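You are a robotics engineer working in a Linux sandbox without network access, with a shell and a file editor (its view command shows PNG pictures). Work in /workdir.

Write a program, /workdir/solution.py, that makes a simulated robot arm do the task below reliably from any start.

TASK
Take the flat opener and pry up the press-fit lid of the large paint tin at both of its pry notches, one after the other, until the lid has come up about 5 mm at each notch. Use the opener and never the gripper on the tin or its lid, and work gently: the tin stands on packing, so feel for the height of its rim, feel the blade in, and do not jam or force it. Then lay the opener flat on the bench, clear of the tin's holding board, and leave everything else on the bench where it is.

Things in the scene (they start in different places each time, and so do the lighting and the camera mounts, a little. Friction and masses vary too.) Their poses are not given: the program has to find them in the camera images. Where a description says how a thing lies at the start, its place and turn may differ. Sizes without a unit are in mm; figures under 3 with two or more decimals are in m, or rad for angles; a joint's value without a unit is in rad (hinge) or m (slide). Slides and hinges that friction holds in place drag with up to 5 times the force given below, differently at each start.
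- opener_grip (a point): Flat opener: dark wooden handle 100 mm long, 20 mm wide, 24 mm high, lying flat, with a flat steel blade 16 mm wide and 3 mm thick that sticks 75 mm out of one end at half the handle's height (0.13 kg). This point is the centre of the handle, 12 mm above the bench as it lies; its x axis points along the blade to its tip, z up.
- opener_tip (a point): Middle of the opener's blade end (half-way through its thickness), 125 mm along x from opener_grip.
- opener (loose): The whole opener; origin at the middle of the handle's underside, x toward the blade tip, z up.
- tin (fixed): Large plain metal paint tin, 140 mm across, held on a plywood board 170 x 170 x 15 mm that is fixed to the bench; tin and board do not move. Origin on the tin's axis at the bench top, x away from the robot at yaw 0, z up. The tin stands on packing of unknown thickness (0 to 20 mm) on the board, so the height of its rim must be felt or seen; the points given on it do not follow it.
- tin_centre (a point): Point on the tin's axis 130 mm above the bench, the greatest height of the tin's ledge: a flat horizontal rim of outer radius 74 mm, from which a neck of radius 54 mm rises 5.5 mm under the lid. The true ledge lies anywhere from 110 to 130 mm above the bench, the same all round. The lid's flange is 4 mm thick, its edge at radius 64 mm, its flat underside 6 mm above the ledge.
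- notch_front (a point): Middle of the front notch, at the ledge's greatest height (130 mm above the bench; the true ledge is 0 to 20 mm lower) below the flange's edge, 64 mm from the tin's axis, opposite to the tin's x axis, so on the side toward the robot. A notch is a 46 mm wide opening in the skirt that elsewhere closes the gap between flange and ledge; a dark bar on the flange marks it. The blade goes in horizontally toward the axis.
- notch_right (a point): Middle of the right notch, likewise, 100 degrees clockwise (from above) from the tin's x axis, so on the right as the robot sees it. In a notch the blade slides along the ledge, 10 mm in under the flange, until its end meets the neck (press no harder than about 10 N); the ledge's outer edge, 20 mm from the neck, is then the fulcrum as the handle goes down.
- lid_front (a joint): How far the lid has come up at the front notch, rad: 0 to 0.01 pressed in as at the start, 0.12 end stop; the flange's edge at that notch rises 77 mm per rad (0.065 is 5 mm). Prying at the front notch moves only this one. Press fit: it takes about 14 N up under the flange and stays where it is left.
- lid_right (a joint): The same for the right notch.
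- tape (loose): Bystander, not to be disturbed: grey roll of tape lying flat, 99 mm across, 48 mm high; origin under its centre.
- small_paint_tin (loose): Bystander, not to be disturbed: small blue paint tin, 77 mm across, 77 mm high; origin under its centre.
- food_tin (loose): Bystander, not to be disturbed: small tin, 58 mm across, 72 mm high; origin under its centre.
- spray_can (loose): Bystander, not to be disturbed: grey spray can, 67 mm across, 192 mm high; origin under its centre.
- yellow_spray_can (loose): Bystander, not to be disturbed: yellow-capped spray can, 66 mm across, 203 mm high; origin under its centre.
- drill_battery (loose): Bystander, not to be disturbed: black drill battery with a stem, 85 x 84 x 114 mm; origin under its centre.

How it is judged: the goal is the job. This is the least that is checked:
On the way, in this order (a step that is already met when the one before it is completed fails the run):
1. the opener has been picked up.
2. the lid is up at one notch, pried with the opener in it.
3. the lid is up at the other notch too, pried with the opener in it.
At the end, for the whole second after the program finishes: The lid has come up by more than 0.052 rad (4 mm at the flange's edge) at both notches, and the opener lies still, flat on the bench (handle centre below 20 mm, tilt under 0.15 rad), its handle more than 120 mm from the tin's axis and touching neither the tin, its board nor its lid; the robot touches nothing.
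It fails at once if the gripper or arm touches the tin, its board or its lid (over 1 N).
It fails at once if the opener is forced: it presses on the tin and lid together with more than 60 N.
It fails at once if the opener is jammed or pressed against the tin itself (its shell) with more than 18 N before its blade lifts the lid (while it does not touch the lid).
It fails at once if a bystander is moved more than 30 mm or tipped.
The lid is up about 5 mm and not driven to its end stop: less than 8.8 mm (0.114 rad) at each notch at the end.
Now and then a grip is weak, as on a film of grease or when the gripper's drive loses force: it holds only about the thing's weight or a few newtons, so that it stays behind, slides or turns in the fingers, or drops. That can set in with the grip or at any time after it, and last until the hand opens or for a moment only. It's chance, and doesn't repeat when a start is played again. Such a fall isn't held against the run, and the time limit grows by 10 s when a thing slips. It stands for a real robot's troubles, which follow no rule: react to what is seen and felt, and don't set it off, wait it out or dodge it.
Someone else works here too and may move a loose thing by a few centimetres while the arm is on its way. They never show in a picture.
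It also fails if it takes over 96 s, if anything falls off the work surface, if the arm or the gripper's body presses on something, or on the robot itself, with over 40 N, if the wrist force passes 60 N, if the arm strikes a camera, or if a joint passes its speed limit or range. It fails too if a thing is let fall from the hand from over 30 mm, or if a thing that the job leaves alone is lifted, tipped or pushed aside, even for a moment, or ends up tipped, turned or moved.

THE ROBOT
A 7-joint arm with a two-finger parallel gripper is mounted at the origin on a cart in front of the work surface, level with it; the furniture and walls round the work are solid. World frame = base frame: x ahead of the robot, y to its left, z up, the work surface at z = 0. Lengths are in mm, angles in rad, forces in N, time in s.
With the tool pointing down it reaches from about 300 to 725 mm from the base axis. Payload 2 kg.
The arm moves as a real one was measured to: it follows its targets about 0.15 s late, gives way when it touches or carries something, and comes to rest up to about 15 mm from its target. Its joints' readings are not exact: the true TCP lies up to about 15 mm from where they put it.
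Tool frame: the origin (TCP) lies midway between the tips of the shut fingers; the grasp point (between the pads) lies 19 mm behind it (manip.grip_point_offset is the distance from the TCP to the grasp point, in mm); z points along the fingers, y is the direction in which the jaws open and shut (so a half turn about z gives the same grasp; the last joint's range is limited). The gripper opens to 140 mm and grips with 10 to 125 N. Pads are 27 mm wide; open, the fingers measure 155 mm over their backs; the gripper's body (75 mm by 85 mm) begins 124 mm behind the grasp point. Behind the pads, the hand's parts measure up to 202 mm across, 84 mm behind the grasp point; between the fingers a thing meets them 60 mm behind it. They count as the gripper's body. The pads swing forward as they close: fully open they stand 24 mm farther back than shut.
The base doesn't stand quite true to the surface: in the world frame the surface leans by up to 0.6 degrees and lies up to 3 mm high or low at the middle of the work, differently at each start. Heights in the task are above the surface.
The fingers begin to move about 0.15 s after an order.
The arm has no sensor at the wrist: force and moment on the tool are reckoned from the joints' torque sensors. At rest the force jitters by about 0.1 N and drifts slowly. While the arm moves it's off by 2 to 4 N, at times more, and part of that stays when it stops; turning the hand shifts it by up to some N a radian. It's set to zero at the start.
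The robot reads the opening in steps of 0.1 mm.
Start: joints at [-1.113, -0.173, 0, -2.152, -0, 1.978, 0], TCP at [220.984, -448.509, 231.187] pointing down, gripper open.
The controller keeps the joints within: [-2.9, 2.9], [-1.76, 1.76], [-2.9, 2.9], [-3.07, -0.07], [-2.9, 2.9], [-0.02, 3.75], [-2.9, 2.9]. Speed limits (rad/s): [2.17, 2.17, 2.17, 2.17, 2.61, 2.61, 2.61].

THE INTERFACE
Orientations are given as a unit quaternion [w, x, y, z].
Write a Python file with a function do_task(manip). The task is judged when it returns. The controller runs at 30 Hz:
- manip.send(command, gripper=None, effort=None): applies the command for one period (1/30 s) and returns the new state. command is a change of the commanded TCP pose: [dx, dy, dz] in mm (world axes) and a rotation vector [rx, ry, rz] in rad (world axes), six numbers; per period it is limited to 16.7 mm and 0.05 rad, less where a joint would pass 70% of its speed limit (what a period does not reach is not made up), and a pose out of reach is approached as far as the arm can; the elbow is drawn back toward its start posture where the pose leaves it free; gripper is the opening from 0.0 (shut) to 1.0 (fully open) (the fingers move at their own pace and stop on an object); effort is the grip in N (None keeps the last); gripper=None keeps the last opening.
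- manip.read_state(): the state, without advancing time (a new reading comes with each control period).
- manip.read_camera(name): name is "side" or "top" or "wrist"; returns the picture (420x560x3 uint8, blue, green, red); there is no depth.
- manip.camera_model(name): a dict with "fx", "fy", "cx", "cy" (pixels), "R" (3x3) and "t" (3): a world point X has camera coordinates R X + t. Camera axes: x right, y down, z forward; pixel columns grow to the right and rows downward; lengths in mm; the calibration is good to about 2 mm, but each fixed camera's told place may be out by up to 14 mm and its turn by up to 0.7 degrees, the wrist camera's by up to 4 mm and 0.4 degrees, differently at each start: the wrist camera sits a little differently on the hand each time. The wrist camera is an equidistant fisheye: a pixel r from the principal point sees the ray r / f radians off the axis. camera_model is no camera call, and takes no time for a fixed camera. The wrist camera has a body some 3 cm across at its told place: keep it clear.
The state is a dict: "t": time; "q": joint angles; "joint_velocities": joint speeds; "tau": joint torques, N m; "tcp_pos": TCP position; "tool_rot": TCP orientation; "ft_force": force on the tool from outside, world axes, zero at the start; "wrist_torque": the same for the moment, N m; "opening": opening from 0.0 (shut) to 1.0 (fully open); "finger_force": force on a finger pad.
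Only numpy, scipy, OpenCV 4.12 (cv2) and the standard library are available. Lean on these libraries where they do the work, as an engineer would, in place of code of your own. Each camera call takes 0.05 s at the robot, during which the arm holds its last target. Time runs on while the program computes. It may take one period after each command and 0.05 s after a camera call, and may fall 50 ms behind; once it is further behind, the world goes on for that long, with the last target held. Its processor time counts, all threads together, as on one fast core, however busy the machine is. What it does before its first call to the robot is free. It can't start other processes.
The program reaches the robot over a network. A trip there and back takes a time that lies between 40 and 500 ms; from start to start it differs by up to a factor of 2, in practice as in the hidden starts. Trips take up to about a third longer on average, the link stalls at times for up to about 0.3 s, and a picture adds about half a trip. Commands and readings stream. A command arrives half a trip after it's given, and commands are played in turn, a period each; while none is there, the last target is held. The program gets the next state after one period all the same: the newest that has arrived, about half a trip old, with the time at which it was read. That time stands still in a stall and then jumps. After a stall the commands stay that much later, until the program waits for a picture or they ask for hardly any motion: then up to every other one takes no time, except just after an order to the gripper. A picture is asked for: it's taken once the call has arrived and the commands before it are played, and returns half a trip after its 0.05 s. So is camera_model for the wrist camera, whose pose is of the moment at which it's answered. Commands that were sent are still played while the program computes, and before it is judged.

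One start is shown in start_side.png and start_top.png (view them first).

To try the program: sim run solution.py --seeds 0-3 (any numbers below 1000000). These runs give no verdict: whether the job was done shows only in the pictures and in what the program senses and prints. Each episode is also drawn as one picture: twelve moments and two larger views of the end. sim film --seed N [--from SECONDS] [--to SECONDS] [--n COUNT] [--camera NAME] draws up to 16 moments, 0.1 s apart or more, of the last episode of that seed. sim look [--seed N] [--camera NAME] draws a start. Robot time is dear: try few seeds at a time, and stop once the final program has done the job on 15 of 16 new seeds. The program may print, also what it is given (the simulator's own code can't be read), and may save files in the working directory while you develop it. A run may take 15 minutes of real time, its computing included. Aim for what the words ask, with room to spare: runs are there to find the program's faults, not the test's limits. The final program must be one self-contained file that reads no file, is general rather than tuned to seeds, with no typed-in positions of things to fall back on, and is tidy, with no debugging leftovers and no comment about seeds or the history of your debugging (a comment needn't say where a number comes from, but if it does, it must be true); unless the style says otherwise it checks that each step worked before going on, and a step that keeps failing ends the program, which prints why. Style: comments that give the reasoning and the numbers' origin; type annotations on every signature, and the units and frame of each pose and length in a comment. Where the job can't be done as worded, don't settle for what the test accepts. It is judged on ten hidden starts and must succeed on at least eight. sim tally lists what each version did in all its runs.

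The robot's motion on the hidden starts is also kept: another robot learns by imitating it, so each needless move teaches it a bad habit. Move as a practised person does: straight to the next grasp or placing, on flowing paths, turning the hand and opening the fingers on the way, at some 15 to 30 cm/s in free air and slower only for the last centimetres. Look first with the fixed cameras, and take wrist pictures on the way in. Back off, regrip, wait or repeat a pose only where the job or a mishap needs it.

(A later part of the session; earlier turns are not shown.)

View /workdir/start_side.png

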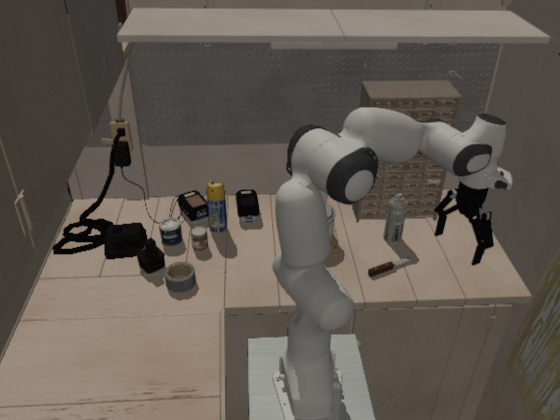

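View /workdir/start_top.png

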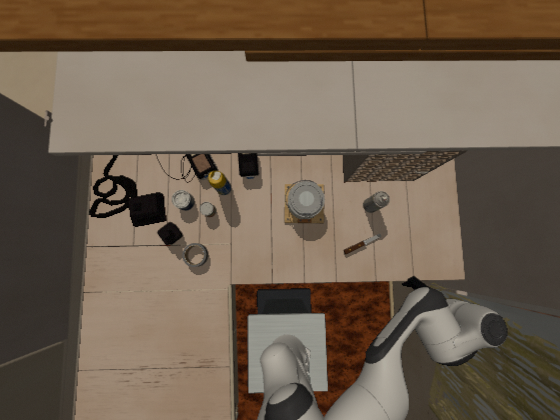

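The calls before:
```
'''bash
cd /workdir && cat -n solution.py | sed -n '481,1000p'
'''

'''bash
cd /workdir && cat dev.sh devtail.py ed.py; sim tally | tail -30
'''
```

```text
   481	
   482	        early = 0.08 if rise else 0.0  # no turning until the opener is off its support
   483	        late = 0.92 if fall else 1.0
   484	        shapes = list(product((rise, rise + 90, rise + 200), (fall, fall + 90, fall + 200), (0, 70),
   485	                              ((early, late), (0.35, late), (early, 0.65))))
   486	        paths = np.array([curve(16, *shape) for shape in shapes])
   487	        crowding = self.crowding(paths.reshape(-1, 5), grip).reshape(len(shapes), -1)
   488	        best = (path_steps(paths).sum(1) + 3 * crowding.mean(1)).argmin()
   489	        return curve(80, *shapes[best])
   490	
   491	
   492	def path_steps(path: Array) -> Array:
   493	    """Lengths (mm) of the steps along path(s) (..., n, 5), turning included."""
   494	    return np.linalg.norm(np.diff(path, axis=-2) * [1, 1, 1, TURN_RADIUS, TURN_RADIUS], axis=-1)
   495	
   496	
   497	def timed(path: Array, first: float, last: float) -> Array:
   498	    """The poses, one for each period, that run along path (n, 5) from rest to rest. Corners are
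   499	    rounded and taken slowly; the speed grows from first and falls to last (mm/s) with the distance
   500	    from either end, where there may be contact."""
   501	    along = np.r_[0, np.cumsum(path_steps(path))]
   502	    if along[-1] < 1:
   503	        return path[-1:]
   504	    marks = np.linspace(0, along[-1], int(along[-1] / 2) + 3)
   505	    spacing = marks[1]
   506	    even = np.stack([np.interp(marks, along, column) for column in path.T], 1)
   507	    # Mirroring the path at its ends keeps them in place through the smoothing.
   508	    mirrored = np.pad(even, ((12, 12), (0, 0)), mode="reflect", reflect_type="odd")
   509	    even = gaussian_filter1d(mirrored, 2.5, axis=0)[12:-12]
   510	    bend = np.r_[0, path_steps(np.diff(even, axis=0)), 0] / spacing ** 2
   511	    speeds = np.min([np.sqrt(ACCELERATION / (bend + 1e-9)), first + 5 * marks,
   512	                     last + 4 * marks[::-1]], axis=0).clip(None, FREE_SPEED)
   513	    speeds[[0, -1]] = FEEL_SPEED
   514	    gain = 2 * ACCELERATION * marks  # of the speed's square, at the greatest acceleration
   515	    squares = np.minimum(np.minimum.accumulate(speeds ** 2 - gain) + gain,
   516	                         np.minimum.accumulate((speeds ** 2 + gain)[::-1])[::-1] - gain)
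   517	    speeds = np.sqrt(squares)
   518	    times = np.r_[0, np.cumsum(2 * spacing / (speeds[1:] + speeds[:-1]))]
   519	    ticks = np.linspace(0, times[-1], int(times[-1] / PERIOD) + 2)[1:]
   520	    return np.stack([np.interp(ticks, times, column) for column in even.T], 1)
   521	
   522	
   523	def straight(start: Array, end: Array) -> Array:
   524	    """The straight path (n, 5) between two poses."""
   525	    return np.linspace(start, end, 40)
   526	
   527	
   528	# -------------------------------------------------------------------------------------- motion
   529	
   530	# The Franka's links (modified Denavit-Hartenberg: a, d in mm; alpha in rad), up to its flange.
   531	LINKS = ((0, 333, 0), (0, 0, -np.pi / 2), (0, 316, np.pi / 2), (82.5, 0, np.pi / 2),
   532	         (-82.5, 384, -np.pi / 2), (0, 0, np.pi / 2), (88, 107, np.pi / 2))
   533	# Calibration, from bundle adjustments of wrist pictures of the tin: what the joints' readings lack
   534	# (rad; about 0.003 more varies), and the wrist camera's place less its told one (tool frame, mm).
   535	JOINT_OFFSETS = np.array([0.0, 0.003, 0.006, -0.002, 0.017, -0.011, 0.004])
   536	CAMERA_OFFSET = np.array([-2.0, -1.0, -2.0])
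   537	FINGER_EDGE_X = -12.2  # tool frame, mm; adjusted until sight and touch agreed at both notches
   538	# The arm's spring: at the flange (N/m, N m/rad) and in the joints (N m/rad). These are the usual
   539	# impedance gains of such an arm; with them, logs of slow moves show a constant friction per joint.
   540	FLANGE_SPRING = np.diag([750.0, 750, 750, 15, 15, 15])
   541	JOINT_SPRING = np.diag([40.0, 30, 50, 25, 35, 25, 10])
   542	FRICTION = np.array([0.7, 1.3, 0.7, 1.1, 0.8, 0.9, 0.35])  # N m
   543	
   544	
   545	def jacobians(joints: Array, tcp: Array) -> tuple[Array, Array]:
   546	    """Jacobians (6, 7) at the TCP (given, world; rows in mm and rad) and the flange (m and rad)."""
   547	    frame, axes, origins = np.eye(4), [], []
   548	    for (a, d, alpha), angle in zip(LINKS, joints):
   549	        c, s, ca, sa = np.cos(angle), np.sin(angle), np.cos(alpha), np.sin(alpha)
   550	        frame = frame @ np.array([[c, -s, 0, a], [s * ca, c * ca, -sa, -d * sa],
   551	                                  [s * sa, c * sa, ca, d * ca], [0, 0, 0, 1]])
   552	        axes.append(frame[:3, 2])
   553	        origins.append(frame[:3, 3])
   554	    return (np.c_[np.cross(axes, tcp - np.array(origins)), axes].T,
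   555	            np.c_[np.cross(axes, frame[:3, 3] - np.array(origins)) / 1000, axes].T)
   556	
   557	
   558	class Arm:
   559	    """Pose and force control on top of the soft arm. Measured: it gives way by 1 mm per N or more,
   560	    friction holds it up to 8 mm off its target, and the force reading wanders by 1.5 N."""
   561	
   562	    def __init__(self, manip: Any) -> None:
   563	        self.manip = manip
   564	        self.track: deque[dict] = deque(maxlen=30)  # the latest distinct states
   565	        self.take(manip.read_state())
   566	        self.sent = (np.array(self.state["tcp_pos"], float),
   567	                     Rotation.from_quat(self.state["tool_rot"], scalar_first=True))
   568	        yaw, lean, _ = self.rotation.as_euler("ZYX")
   569	        self.goal = np.r_[self.position, yaw, lean]
   570	        self.goals = deque([self.goal] * (LAG + 1), maxlen=LAG + 1)
   571	        self.aim = (self.goal[:3], tool_rotation(self.goal))  # the goal with its trim
   572	        self.trim = np.zeros(3)  # added to the goal's position by feedback; world, mm
   573	        self.push = np.zeros(3)  # the force that the focus is to exert; world, N
   574	        self.drag = np.zeros(7)  # which way each joint is being moved, -1 to 1
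   575	        self.focus = np.zeros(3)  # the point whose place matters; tool frame, mm
   576	        self.least_grip: Optional[float] = None  # N; if set, each period checks the grip
   577	        # The wrist camera's mount: tool coordinates to camera coordinates.
   578	        self.lens = manip.camera_model("wrist")
   579	        rot = np.asarray(self.lens["R"])
   580	        self.mount_rot = rot @ self.sent[1].as_matrix()
   581	        self.mount_shift = rot @ self.sent[0] + self.lens["t"] - self.mount_rot @ CAMERA_OFFSET
   582	
   583	    def take(self, state: dict) -> None:
   584	        """Take in a state: position (mm) and rotation become the calibrated TCP in the world."""
   585	        self.state = state
   586	        if self.track and state["t"] <= self.track[-1]["t"]:
   587	            self.stale += 1  # periods since a new state came
   588	            return
   589	        self.stale = 0
   590	        self.track.append(state)
   591	        self.jacobian, at_flange = jacobians(state["q"], state["tcp_pos"])
   592	        self.spring = at_flange.T @ FLANGE_SPRING @ at_flange + JOINT_SPRING
   593	        twist = self.jacobian @ JOINT_OFFSETS
   594	        self.position = state["tcp_pos"] + twist[:3]
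   595	        self.rotation = (Rotation.from_rotvec(twist[3:])
   596	                         * Rotation.from_quat(state["tool_rot"], scalar_first=True))
   597	
   598	    def point(self) -> Array:
   599	        """The focus, world, mm."""
   600	        return self.position + self.rotation.apply(self.focus)
   601	
   602	    def lean(self) -> float:
   603	        """The hand's measured lean, rad."""
   604	        return self.rotation.as_euler("ZYX")[1]
   605	
   606	    def force(self, count: int = 2) -> Array:
   607	        """Mean of the latest count force readings, world, N."""
   608	        return np.mean([state["ft_force"] for state in list(self.track)[-count:]], axis=0)
   609	
   610	    def velocity(self) -> Array:
   611	        """Of the TCP over the last 0.1 s, world, mm/s."""
   612	        old, new = self.track[max(len(self.track) - 4, 0)], self.track[-1]
   613	        return np.subtract(new["tcp_pos"], old["tcp_pos"]) / max(new["t"] - old["t"], PERIOD)
   614	
   615	    def error(self, goal: Array) -> Array:
   616	        """From the focus to where goal would have it, world, mm."""
   617	        return goal[:3] + tool_rotation(goal).apply(self.focus) - self.point()
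   618	
   619	    def step(self, goal: Array, free: tuple[Array, ...] = (), **fingers: float) -> None:
   620	        """Command goal for one period. At low speed the trim integrates the focus's error, except
   621	        along the unit vectors in free, where contact rules; at high speed it fades."""
   622	        self.goal = goal
   623	        self.goals.append(goal)
   624	        if self.stale < 2:
   625	            speed = path_steps(np.array([self.goals[0], goal]))[0] / (LAG * PERIOD)
   626	            slow = 1 / (1 + (speed / 60) ** 4)
   627	            change = 1.5 * slow * self.error(self.goals[0]).clip(-6, 6) - 2 * (1 - slow) * self.trim
   628	            for direction in free:
   629	                change -= direction * (change @ direction)
   630	            self.trim = (self.trim + PERIOD * change).clip(-25, 25)
   631	        # Friction acts like backlash in every joint. Lead each joint by most of it, the way it is
   632	        # asked to go; too much would make it hunt.
   633	        aim = (goal[:3] + self.trim, tool_rotation(goal))
   634	        move = np.r_[aim[0] - self.aim[0], (aim[1] * self.aim[1].inv()).as_rotvec()]
   635	        self.drag = (self.drag + np.linalg.pinv(self.jacobian) @ move / 0.007).clip(-1, 1)
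   636	        arm_of_push = self.rotation.apply(self.focus)
   637	        pushing = self.jacobian.T @ np.r_[self.push, np.cross(arm_of_push, self.push)] / 1000
   638	        lead = np.linalg.solve(self.spring, 0.75 * FRICTION * self.drag + pushing)
   639	        twist = self.jacobian @ (lead - JOINT_OFFSETS)
   640	        self.aim = aim
   641	        # Stay within what a period may take (16.7 mm, 0.05 rad), or the rest would be lost.
   642	        shift = aim[0] + twist[:3] - self.sent[0]
   643	        turn = (Rotation.from_rotvec(twist[3:]) * aim[1] * self.sent[1].inv()).as_rotvec()
   644	        share = 1 / max(1, np.linalg.norm(shift) / 15, np.linalg.norm(turn) / 0.048)
   645	        self.sent = (self.sent[0] + share * shift, Rotation.from_rotvec(share * turn) * self.sent[1])
   646	        self.take(self.manip.send([*(share * shift), *(share * turn)], **fingers))
   647	        if self.least_grip is not None and not self.grips(self.least_grip):
   648	            self.least_grip = None
   649	            raise Slip(f"the fingers hold {self.state['opening'] * 140:.1f} mm "
   650	                       f"with {self.state['finger_force']:.0f} N")
   651	
   652	    def grips(self, force: float) -> bool:
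   653	        """Whether the fingers press with at least force (N) on something as wide as the handle
   654	        (20 mm, less up to 5 mm by which the pads give)."""
   655	        return 11 < self.state["opening"] * 140 < 26 and self.state["finger_force"] >= force
   656	
   657	    def press(self, axes: Array, forces: Any, zero: Array) -> None:
   658	        """From the next period on, push along axes (n, 3) with forces (N): by deflecting the arm's
   659	        spring, with the trim making up what the reading lacks. zero is the reading in free air."""
   660	        self.push = forces @ axes
   661	        if self.stale < 2:
   662	            lacking = forces - axes @ (zero - self.force())
   663	            self.trim = self.trim + PERIOD * np.clip(1.5 * lacking, -20, 6) @ axes
   664	
   665	    def rebase(self) -> None:
   666	        """Let up: make the present position the goal, and stop pushing."""
   667	        self.goal = np.r_[self.position, self.goal[3:]]
   668	        self.trim, self.push = np.zeros(3), np.zeros(3)
   669	        self.goals.extend([self.goal] * LAG)
   670	
   671	    def follow(self, path: Array, first: float = FREE_SPEED, last: float = FREE_SPEED,
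   672	               guard: float = np.inf, **fingers: float) -> bool:
   673	        """Run along path (n, 5), setting out at no more than first and arriving at no more than
   674	        last (mm/s). Stops and returns False if something pushes up by more than guard (N)."""
   675	        zero = self.force(10)
   676	        for pose in timed(path, first, last):
   677	            self.step(pose, **fingers)
   678	            if (self.force() - zero)[2] > guard:
   679	                self.rebase()
   680	                return False
   681	        return True
   682	
   683	    def settle(self, speed: float = 12.0) -> None:
   684	        """Let the arm catch up with its goal, until it is slower than speed (mm/s)."""
   685	        for period in range(30):
   686	            if period >= LAG - 2 and not self.stale and np.linalg.norm(self.velocity()) < speed:
   687	                return
   688	            self.step(self.goal)
   689	
   690	    def feel(self, direction: Array, limit: Array, force: float, zero: Optional[Array] = None,
   691	             weigh: float = 0.0) -> Optional[Array]:
   692	        """Creep along direction until the focus is stopped with force (N), or passes the point
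   693	        limit (world, mm), bearing down with weigh (N) meanwhile. Returns the force reading of
   694	        free air (zero, or else as found on the way) on contact, and None without."""
   695	        readings = deque([self.force(1)], maxlen=24)
   696	        free = (direction, UP) if weigh else (direction,)
   697	        for period in range(240):
   698	            if (self.point() - limit) @ direction > 0:
   699	                break
   700	            # The reading alone is too restless: contact is a force together with a stop. At first
   701	            # the arm may stand still anyway, until the commands have overcome its friction.
   702	            stopped = period > LAG + 4 and self.velocity() @ direction < 0.3 * FEEL_SPEED
   703	            if not stopped:
   704	                readings.append(self.force(1))
   705	            free_air = np.median(readings, axis=0) if zero is None else zero
   706	            if (free_air - self.force(3)) @ direction > (force if stopped else force + 4):
   707	                return free_air
   708	            if weigh:
   709	                self.press(-UP[None], np.array([weigh]), free_air)
   710	            advance = FEEL_SPEED * PERIOD * (self.stale < 2)  # never push on while the link stalls
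   711	            self.step(self.goal + np.r_[advance * direction, 0, 0], free)
   712	        return None
   713	
   714	    def work_fingers(self, opening: float, effort: float) -> None:
   715	        """Open or shut the fingers, holding the pose, and wait until they have stopped."""
< truncated lines 236-282 >
... 762	class Job:
   763	    """The steps of the task, and what is known so far."""
   764	
   765	    def __init__(self, manip: Any) -> None:
   766	        self.arm = Arm(manip)
   767	        self.start = self.arm.goal  # the pose in which the arm hides nothing from the cameras
   768	        top = self.arm.look("top")
   769	        self.scene = Scene(find_tin(top), find_can(top))
   770	        self.tin_measured = self.opener_exact = False  # whether by the wrist camera
   771	        self.bench = 0.0  # world z of the bench, mm
   772	        self.grip: Optional[Grip] = None
   773	        self.opener = self.find_opener(top)  # [x, y, z, yaw] of its origin, world
   774	
   775	    def say(self, text: str) -> None:
   776	        """Report progress."""
   777	        print(f"{self.arm.state['t']:5.1f} s  {text}")
   778	
   779	    # Finding and grasping the opener.
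   780	
   781	    def opener_from(self, middle: Array, yaw: float) -> Array:
   782	        """[x, y, z, yaw] of the opener on the bench, from the middle of its wood (world, mm)."""
   783	        origin = middle - (WOOD_BACK + WOOD_FRONT) / 2 * heading(yaw)
   784	        return np.r_[origin[:2], self.bench + HANDLE_HALF_HEIGHT, yaw]
   785	
   786	    def find_opener(self, top: View) -> Optional[Array]:
   787	        """The opener, roughly, from the fixed cameras. Glare can hide the blade from either."""
   788	        tin = self.scene.tin
   789	        found = find_handle(top, np.array([500.0, -170.0, 20.0]), 380, tin)
   790	        if found is None:
   791	            return None
   792	        middle, yaw = found
   793	        vote = blade_vote(top, middle, yaw)
   794	        side = self.arm.look("side")
   795	        found = find_handle(side, middle - 4 * UP, 100, tin)
   796	        if found is not None and abs(np.sin(found[1] - yaw)) < 0.3:
   797	            vote += blade_vote(side, found[0], yaw + wrap(2 * (found[1] - yaw)) / 2)
   798	        return self.opener_from(middle, yaw if vote > 0 else yaw + np.pi)
   799	
   800	    def sight_opener(self, radius: float) -> bool:
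   801	        """Update the opener from a wrist picture, searching within radius (mm) of where it was.
   802	        Returns whether it was seen; opener_exact tells whether its outline fitted too."""
   803	        view = self.arm.look_from_wrist()
   804	        self.arm.sight_fingers(view)
   805	        found = find_handle(view, self.opener[:3] + 10 * UP, radius, self.scene.tin)
   806	        self.opener_exact = False
   807	        if found is None:
   808	            return False
   809	        yaw = self.opener[3] + wrap(2 * (found[1] - self.opener[3])) / 2
   810	        if blade_vote(view, found[0], yaw) < -0.04:  # clearly the other way round
   811	            yaw += np.pi
   812	        self.opener = self.opener_from(found[0], yaw)
   813	        exact = fit_handle(view, self.opener, WOOD_FRONT - 4)
   814	        if exact is not None and abs(exact[2] - self.opener[2]) < 20:
   815	            self.opener, self.opener_exact = exact, True
   816	        return True
   817	
   818	    def grasp_pose(self, grip: Grip) -> Array:
   819	        """The pose that takes the opener as grip says. The last joint cannot turn the blade's side
   820	        right round toward the base (leaning gains a little); the pads turn the handle the rest."""
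   821	        point = self.opener[:3] - grip.centre[0] * heading(self.opener[3]) - grip.centre[2] * UP
   822	        limit = 2.72 + 0.55 * grip.lean
   823	        turn = np.clip(wrap(self.opener[3] - bearing(point)), -limit, limit)
   824	        return np.r_[point, bearing(point) + turn, grip.lean]
   825	
   826	    def choose_grip(self) -> Grip:
   827	        """Prying leans the hand back by PRY_ANGLE, which at a near tin would fold the elbow past
   828	        its limit, so the hand grasps leaning forward, as far as can and cabinet allow. It grasps
   829	        near the centre of mass, some 20 mm ahead of the handle's centre, and so low that the
   830	        corners of the 27 mm wide pads clear the bench by 4 mm."""
   831	        tin = self.scene.tin
   832	
   833	        def cost(grip: Grip) -> float:
   834	            grasp = self.grasp_pose(grip)
   835	            poses = [grasp, grasp + [0, 0, 50, 0, 0], self.hover_pose(grasp)]
   836	            for _, turn in NOTCHES:
   837	                neck = tin.base * FLAT + tin.ledge * UP - NECK_R * heading(tin.yaw + turn)
   838	                poses.append(grip.pose(TIP_X, neck, tin.yaw + turn, -PRY_ANGLE - 0.05))
   839	            habit = (60 * (grip.lean - 0.22)) ** 2 + (0.5 * (grip.centre[0] + 20)) ** 2
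   840	            return self.scene.crowding(np.array(poses), None).sum() + habit
   841	
   842	        return min((Grip(np.array([-ahead, 0, HANDLE_HALF_HEIGHT - 4 - 13.5 * np.sin(lean)]), lean)
   843	                    for ahead, lean in product((8, 20, 28), (0.06, 0.14, 0.22, 0.3, 0.36))), key=cost)
   844	
   845	    @staticmethod
   846	    def hover_pose(grasp: Array) -> Array:
   847	        """Above a grasp and a little ahead, where the fingers do not hide the handle."""
   848	        return grasp + np.r_[35 * heading(grasp[3]) + 105 * UP, 0, 0]
   849	
   850	    def go_over_opener(self, plan: Grip) -> None:
   851	        """Come to where the wrist camera has the opener exactly and the way down is direct."""
   852	        arm = self.arm
   853	        for attempt in range(5):
   854	            hover = self.hover_pose(self.grasp_pose(plan))
   855	            miss = hover - arm.goal
   856	            low = arm.goal[2] < self.bench + 60
   857	            if self.opener_exact and not low and np.hypot(*miss[:2]) < 75 and abs(miss[3]) < 0.7:
   858	                return
   859	            if attempt == 0 and np.linalg.norm((hover[:3] - self.scene.can) * FLAT) < 140:
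   860	                hover[2] = CAN_HEIGHT + 25  # the fixed cameras are too rough to go down beside it
   861	            arm.follow(self.scene.route(arm.goal, hover, None, 50 * low, 0), gripper=OPENING)
   862	            arm.settle(20)
   863	            self.sight_opener(110 + 30 * attempt)  # the cameras' error, and someone may move it
   864	        raise Failure("the wrist camera does not show the opener clearly")
   865	
   866	    def pick_up(self) -> None:
   867	        """Grasp the handle and measure how it sits in the hand."""
   868	        arm = self.arm
   869	        for _ in range(3):
   870	            plan = self.choose_grip()
   871	            self.go_over_opener(plan)
   872	            self.bench, self.opener_exact = self.opener[2] - HANDLE_HALF_HEIGHT, False
   873	            grasp = self.grasp_pose(plan)
   874	            # Line up while still above the handle; the last 35 mm go straight down.
   875	            path = straight(arm.goal, grasp)
   876	            lined_up = ease((arm.goal[2] - path[:, 2:3]) / (arm.goal[2] - grasp[2] - 35))
   877	            path[:, [0, 1, 3, 4]] = (arm.goal + lined_up * (grasp - arm.goal))[:, [0, 1, 3, 4]]
   878	            if not arm.follow(path, last=20, guard=7) and arm.position[2] > grasp[2] + 8:
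   879	                self.say("a finger met something on the way down")
   880	            elif self.close_on_handle(plan):
   881	                return
   882	        raise Failure("cannot get a firm grip on the opener")
   883	
   884	    def close_on_handle(self, plan: Grip) -> bool:
   885	        """Shut the fingers on the handle as it lies between them, and measure the grip. If that
   886	        is weak, shut them anew; if it stays bad, leave them open and return False."""
   887	        arm = self.arm
   888	        for _ in range(2):
   889	            arm.work_fingers(0.0, GRIP_FORCE)
   890	            grip = arm.measure_grip(arm.look_from_wrist(), Grip(plan.centre, arm.lean()))
   891	            in_place = grip is not None and np.abs(grip.centre - plan.centre).max() < 10
   892	            if in_place and arm.grips(GRIP_FORCE / 2):
   893	                # The pads centre the handle, so its seeming offset is the camera mount's error.
   894	                arm.mount_shift = arm.mount_shift - grip.centre[1] * arm.mount_rot[:, 1]
   895	                self.grip = Grip(grip.centre * [1, 0, 1], grip.lean)
   896	                arm.focus, arm.least_grip = self.grip.in_tool(TIP_X), GRIP_FORCE / 2
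   897	                self.say(f"opener grasped, hand leaning {grip.lean:.2f} rad")
   898	                return True
   899	            self.say("the grip is weak" if in_place else "the handle is not where it should be")
   900	            arm.work_fingers(OPENING, GRIP_FORCE)
   901	            if not in_place:
   902	                break
   903	        return False
   904	
   905	    def check_grip(self, view: View) -> None:
   906	        """Raise Slip if the handle has moved in the hand. A turn between the pads brings its far
   907	        end nearer the camera, so shows as a change of height: about 2 mm for 0.05 rad."""
   908	        now = self.arm.measure_grip(view, self.grip)
   909	        if now is None or (np.abs(now.centre - self.grip.centre) > [2.5, 2.5, 3.0]).any():
   910	            raise Slip("the handle has moved in the fingers")
   911	
   912	    # The tin.
   913	
   914	    def measure_tin(self) -> None:
   915	        """Carry the opener past the tin's front right. The hand hides all that lies ahead of the
   916	        blade, so it passes with the tin on its left, and takes the picture there."""
   917	        arm, scene = self.arm, self.scene
   918	        rough = Tin(scene.tin.base * FLAT + self.bench * UP, scene.tin.yaw, self.bench + LEDGE_HEIGHT)
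   919	        for attempt in range(3):
   920	            side = rough.yaw / 2 - np.radians(125 + 20 * attempt)
   921	            place = rough.base + 195 * heading(side) + (175 + 25 * attempt) * UP
   922	            pose = np.r_[place, side + np.pi / 2, self.grip.lean]
   923	            arm.follow(scene.route(arm.goal, pose, self.grip, 60 * (attempt == 0), 0), first=50)
   924	            arm.settle()
   925	            view = arm.look_from_wrist()
   926	            tin = fit_tin(view, rough)
   927	            if tin is not None:
   928	                scene.can = scene.can + (tin.base - rough.base) * FLAT  # the same camera error
   929	                scene.tin, self.tin_measured = tin, True
   930	                self.say(f"tin at ({tin.base[0]:.0f}, {tin.base[1]:.0f}), yaw {tin.yaw:.2f}, ledge seen at {tin.ledge:.1f}")
   931	            self.check_grip(view)
   932	            if self.tin_measured:
   933	                return
   934	        raise Failure("the wrist camera does not show the tin clearly")
   935	
   936	    def tip_pose(self, yaw: float, radius: float, height: float, pitch: float = LANDING_PITCH) -> Array:
   937	        """The pose with the blade heading along yaw for the tin's axis, its tip at radius from
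   938	        the axis and its underside at height above the ledge (mm)."""
   939	        tin = self.scene.tin
   940	        tip = tin.base * FLAT - radius * heading(yaw) + (tin.ledge + height + BLADE_THICK / 2) * UP
   941	        return self.grip.pose(TIP_X, tip, yaw, pitch)
   942	
   943	    def tip_place(self, yaw: float) -> tuple[float, float]:
   944	        """The tip's present radius and height, as in tip_pose."""
   945	        tin, tip = self.scene.tin, self.arm.point()
   946	        return (tin.base - tip) @ heading(yaw), tip[2] - BLADE_THICK / 2 - tin.ledge
   947	
   948	    def way_out(self, yaw: float) -> Array:
   949	        """Let up, and return the path that draws the tip straight back to beyond the ledge. A blade
   950	        that bears on the ledge rises 2 mm; one tilted up under the flange sinks and half levels."""
   951	        self.arm.rebase()
   952	        radius, height = self.tip_place(yaw)
   953	        pitch = self.arm.goal[4] - self.grip.lean
   954	        out = self.tip_pose(yaw, max(radius + 8, LEDGE_R + 18), height + 2 + 10 * pitch, pitch / 2)
   955	        return straight(self.arm.goal, out)
   956	
   957	    def insert(self, yaw: float, lead_in: Array) -> Array:
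   958	        """Go by lead_in and on to the notch, land the tip on the ledge, and slide it in to the
   959	        neck. Returns the force reading of free air (world, N)."""
   960	        arm, tin, inward = self.arm, self.scene.tin, heading(yaw)
   961	        radius = (FLANGE_R + LEDGE_R) / 2
   962	        for _ in range(4):
   963	            above = self.tip_pose(yaw, radius, FLANGE_TOP + 6)
   964	            rise = 60 if lead_in[-1, 2] < self.bench + 60 else 0  # off the bench
   965	            onward = self.scene.route(lead_in[-1], above, self.grip, rise, 35)
   966	            arm.follow(np.r_[lead_in, onward], first=30, last=FEEL_SPEED)
   967	            zero = arm.feel(-UP, (tin.ledge - 9) * UP, 2.5)
   968	            landed, height = self.tip_place(yaw)
   969	            if zero is None:
   970	                trouble, radius = "passed outside the ledge", landed - 6
   971	            else:
   972	                arm.rebase()
   973	                # From the ledge the neck is 10 to 20 mm away, the flange or the skirt under 10.
   974	                stopped = arm.feel(inward, arm.point() + 23 * inward, 4.0, zero, weigh=2.5)
   975	                travel = landed - self.tip_place(yaw)[0]
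   976	                if stopped is None:
   977	                    trouble, radius = "slid over the lid", landed + 6
   978	                elif travel < 9:
   979	                    trouble, radius = "was stopped short", landed - travel + 5
   980	                else:
   981	                    self.say(f"ledge felt {height:+.1f} mm and neck {landed - travel - NECK_R:+.1f} mm "
   982	                             f"from where they were expected, after a slide of {travel:.1f} mm")
   983	                    tin.ledge += height
   984	                    return zero
   985	            self.say(f"the blade {trouble}")
   986	            self.check_grip(arm.look_from_wrist())
   987	            lead_in = self.way_out(yaw)
   988	        raise Failure("the blade does not go into the notch")
   989	
   990	    def lever(self, yaw: float, zero: Array) -> float:
   991	        """Turn the blade about the ledge's edge, bearing lightly on it and toward the neck, and
   992	        return the lid's rise (mm). The lid's 14 N show only as 0.3 N m at the hand, which is lost
   993	        in the reading's noise, so the rise is reckoned from the blade's angle and depth."""
   994	        arm, grip, inward = self.arm, self.grip, heading(yaw)
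   995	        full = LEDGE_R - NECK_R
   996	        fulcrum = arm.point() - full * inward - BLADE_THICK / 2 * UP
   997	
   998	        def blade_axes(tilt: float) -> Array:
   999	            return np.array([np.cos(tilt) * inward + np.sin(tilt) * UP,
  1000	                             np.cos(tilt) * UP - np.sin(tilt) * inward])
```

```text
#!/bin/bash
cd /workdir; cat solution.py > dev.py; sed "s/@INSPECT@/${2:-0}/" devtail.py >> dev.py; [ -n "$3" ] && cat $3 >> dev.py
sim run dev.py --seeds $1 > o.txt; grep -v -e 'd/s_' -e 'printed:' o.txt | sed 's/peaks (forces smoothed.*limit)://'
python3 - <<'P'
import re,os
for blk in re.split(r'(?m)^(?=seed \d+: )',open('o.txt').read()):
    m=re.search(r'seed (\d+): .*?(d/s_\d+.pk)',blk,re.S)
    if m: os.rename(m[2],f'd/r{m[1]}.pk')
P

import pickle as _pk, traceback as _tb, sys as _sys
class _Rec:
    def __init__(s,m): s.m=m;s.log=[];s.pics=[];s.job=None
    def send(s,c,**k):
        st=s.m.send(c,**k);f=_sys._getframe(2);n=f.f_code.co_name;a=_sys._getframe(1).f_locals['self']
        s.log.append(dict(st,tag=n[:6],goal=a.goal.copy(),trim=a.trim.copy(),focus=a.focus.copy()));return st
    def read_state(s): return s.m.read_state()
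    def camera_model(s,n): return s.m.camera_model(n)
    def read_camera(s,n):
        im=s.m.read_camera(n);s.pics.append((n,im,None if n=='wrist' else s.m.camera_model(n),s.m.read_state(),_sys._getframe(2).f_code.co_name));return im
_mg=Arm.measure_grip
def _mg2(s,v,g):
    r=_mg(s,v,g);print('        grip',None if r is None else (r.centre-g.centre).round(2));return r
Arm.measure_grip=_mg2
INSPECT=@INSPECT@
def do_task(manip):
    r=_Rec(manip);j=None
    try:
        j=Job(r);j.run()
    except Failure as f: print('Stopped:',f)
    except Exception: print(_tb.format_exc())
    else:
        if INSPECT:
            a=j.arm;t=j.scene.tin
            for side in (t.yaw-np.radians(140),):
                a.follow(j.scene.route(a.goal,np.r_[t.base+175*heading(side)+125*UP,side+np.pi/2-.1,0.2],None,0,0),gripper=0.1);a.settle();a.look_from_wrist()
    f='d/s_%d.pk'%int(r.pics[0][1].sum());_pk.dump((r.log,r.pics,None if j is None else dict(tin=vars(j.scene.tin),lens=j.arm.lens,mr=j.arm.mount_rot,ms=j.arm.mount_shift)),open(f,'wb'));print(f)
s=open('solution.py').read()
def rep(a,b):
    global s
    assert a in s,a
    s=s.replace(a,b)
def between(a,b,new):
    global s
    i=s.index(a);j=s.index(b,i);s=s[:i]+new+s[j:]
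def save(): open('solution.py','w').write(s)
versions 1-2: 2 runs
version 3, p2.py: 12 runs, on seeds 8,14,19-20,23-25,29,32,34,44,47; peak wrist force 0 N, highest fall 0 mm, largest shift of a thing to be left alone 0 mm
version 4, p3.py: 6 runs, on seeds 8,14,20,23-24,32; peak wrist force 14 N, highest fall 0 mm, largest shift of a thing to be left alone 0 mm
version 5, dev.py: 3 runs, on seeds 0,8,14; peak wrist force 11 N, highest fall 0 mm, largest shift of a thing to be left alone 0 mm
version 6, p4.py: 2 runs, on seeds 8,14; peak wrist force 2 N, highest fall 0 mm, largest shift of a thing to be left alone 0 mm
version 7, p4.py: 4 runs, on seeds 1-3,6; peak wrist force 3 N, highest fall 0 mm, largest shift of a thing to be left alone 0 mm
version 8, dev.py: 3 runs, on seeds 8,14,29; peak wrist force 14 N, highest fall 0 mm, largest shift of a thing to be left alone 0 mm
version 9, dev.py: 4 runs, on seeds 1-3,19; peak wrist force 10 N, highest fall 0 mm, largest shift of a thing to be left alone 0 mm
version 10, dev.py: 2 runs, on seeds 3-4; peak wrist force 8 N, highest fall 0 mm, largest shift of a thing to be left alone 0 mm
version 11, dev.py: 4 runs, on seeds 4-7; peak wrist force 13 N, highest fall 0 mm, largest shift of a thing to be left alone 0 mm
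version 12, dev.py: 4 runs, on seeds 4-7; peak wrist force 16 N, highest fall 0 mm, largest shift of a thing to be left alone 0 mm
version 13, dev.py: 4 runs, on seeds 5-7,9; peak wrist force 11 N, highest fall 0 mm, largest shift of a thing to be left alone 0 mm
version 14, dev.py: 6 runs, on seeds 100-105; peak wrist force 10 N, highest fall 0 mm, largest shift of a thing to be left alone 0 mm
The program as it stands hasn't run.
```

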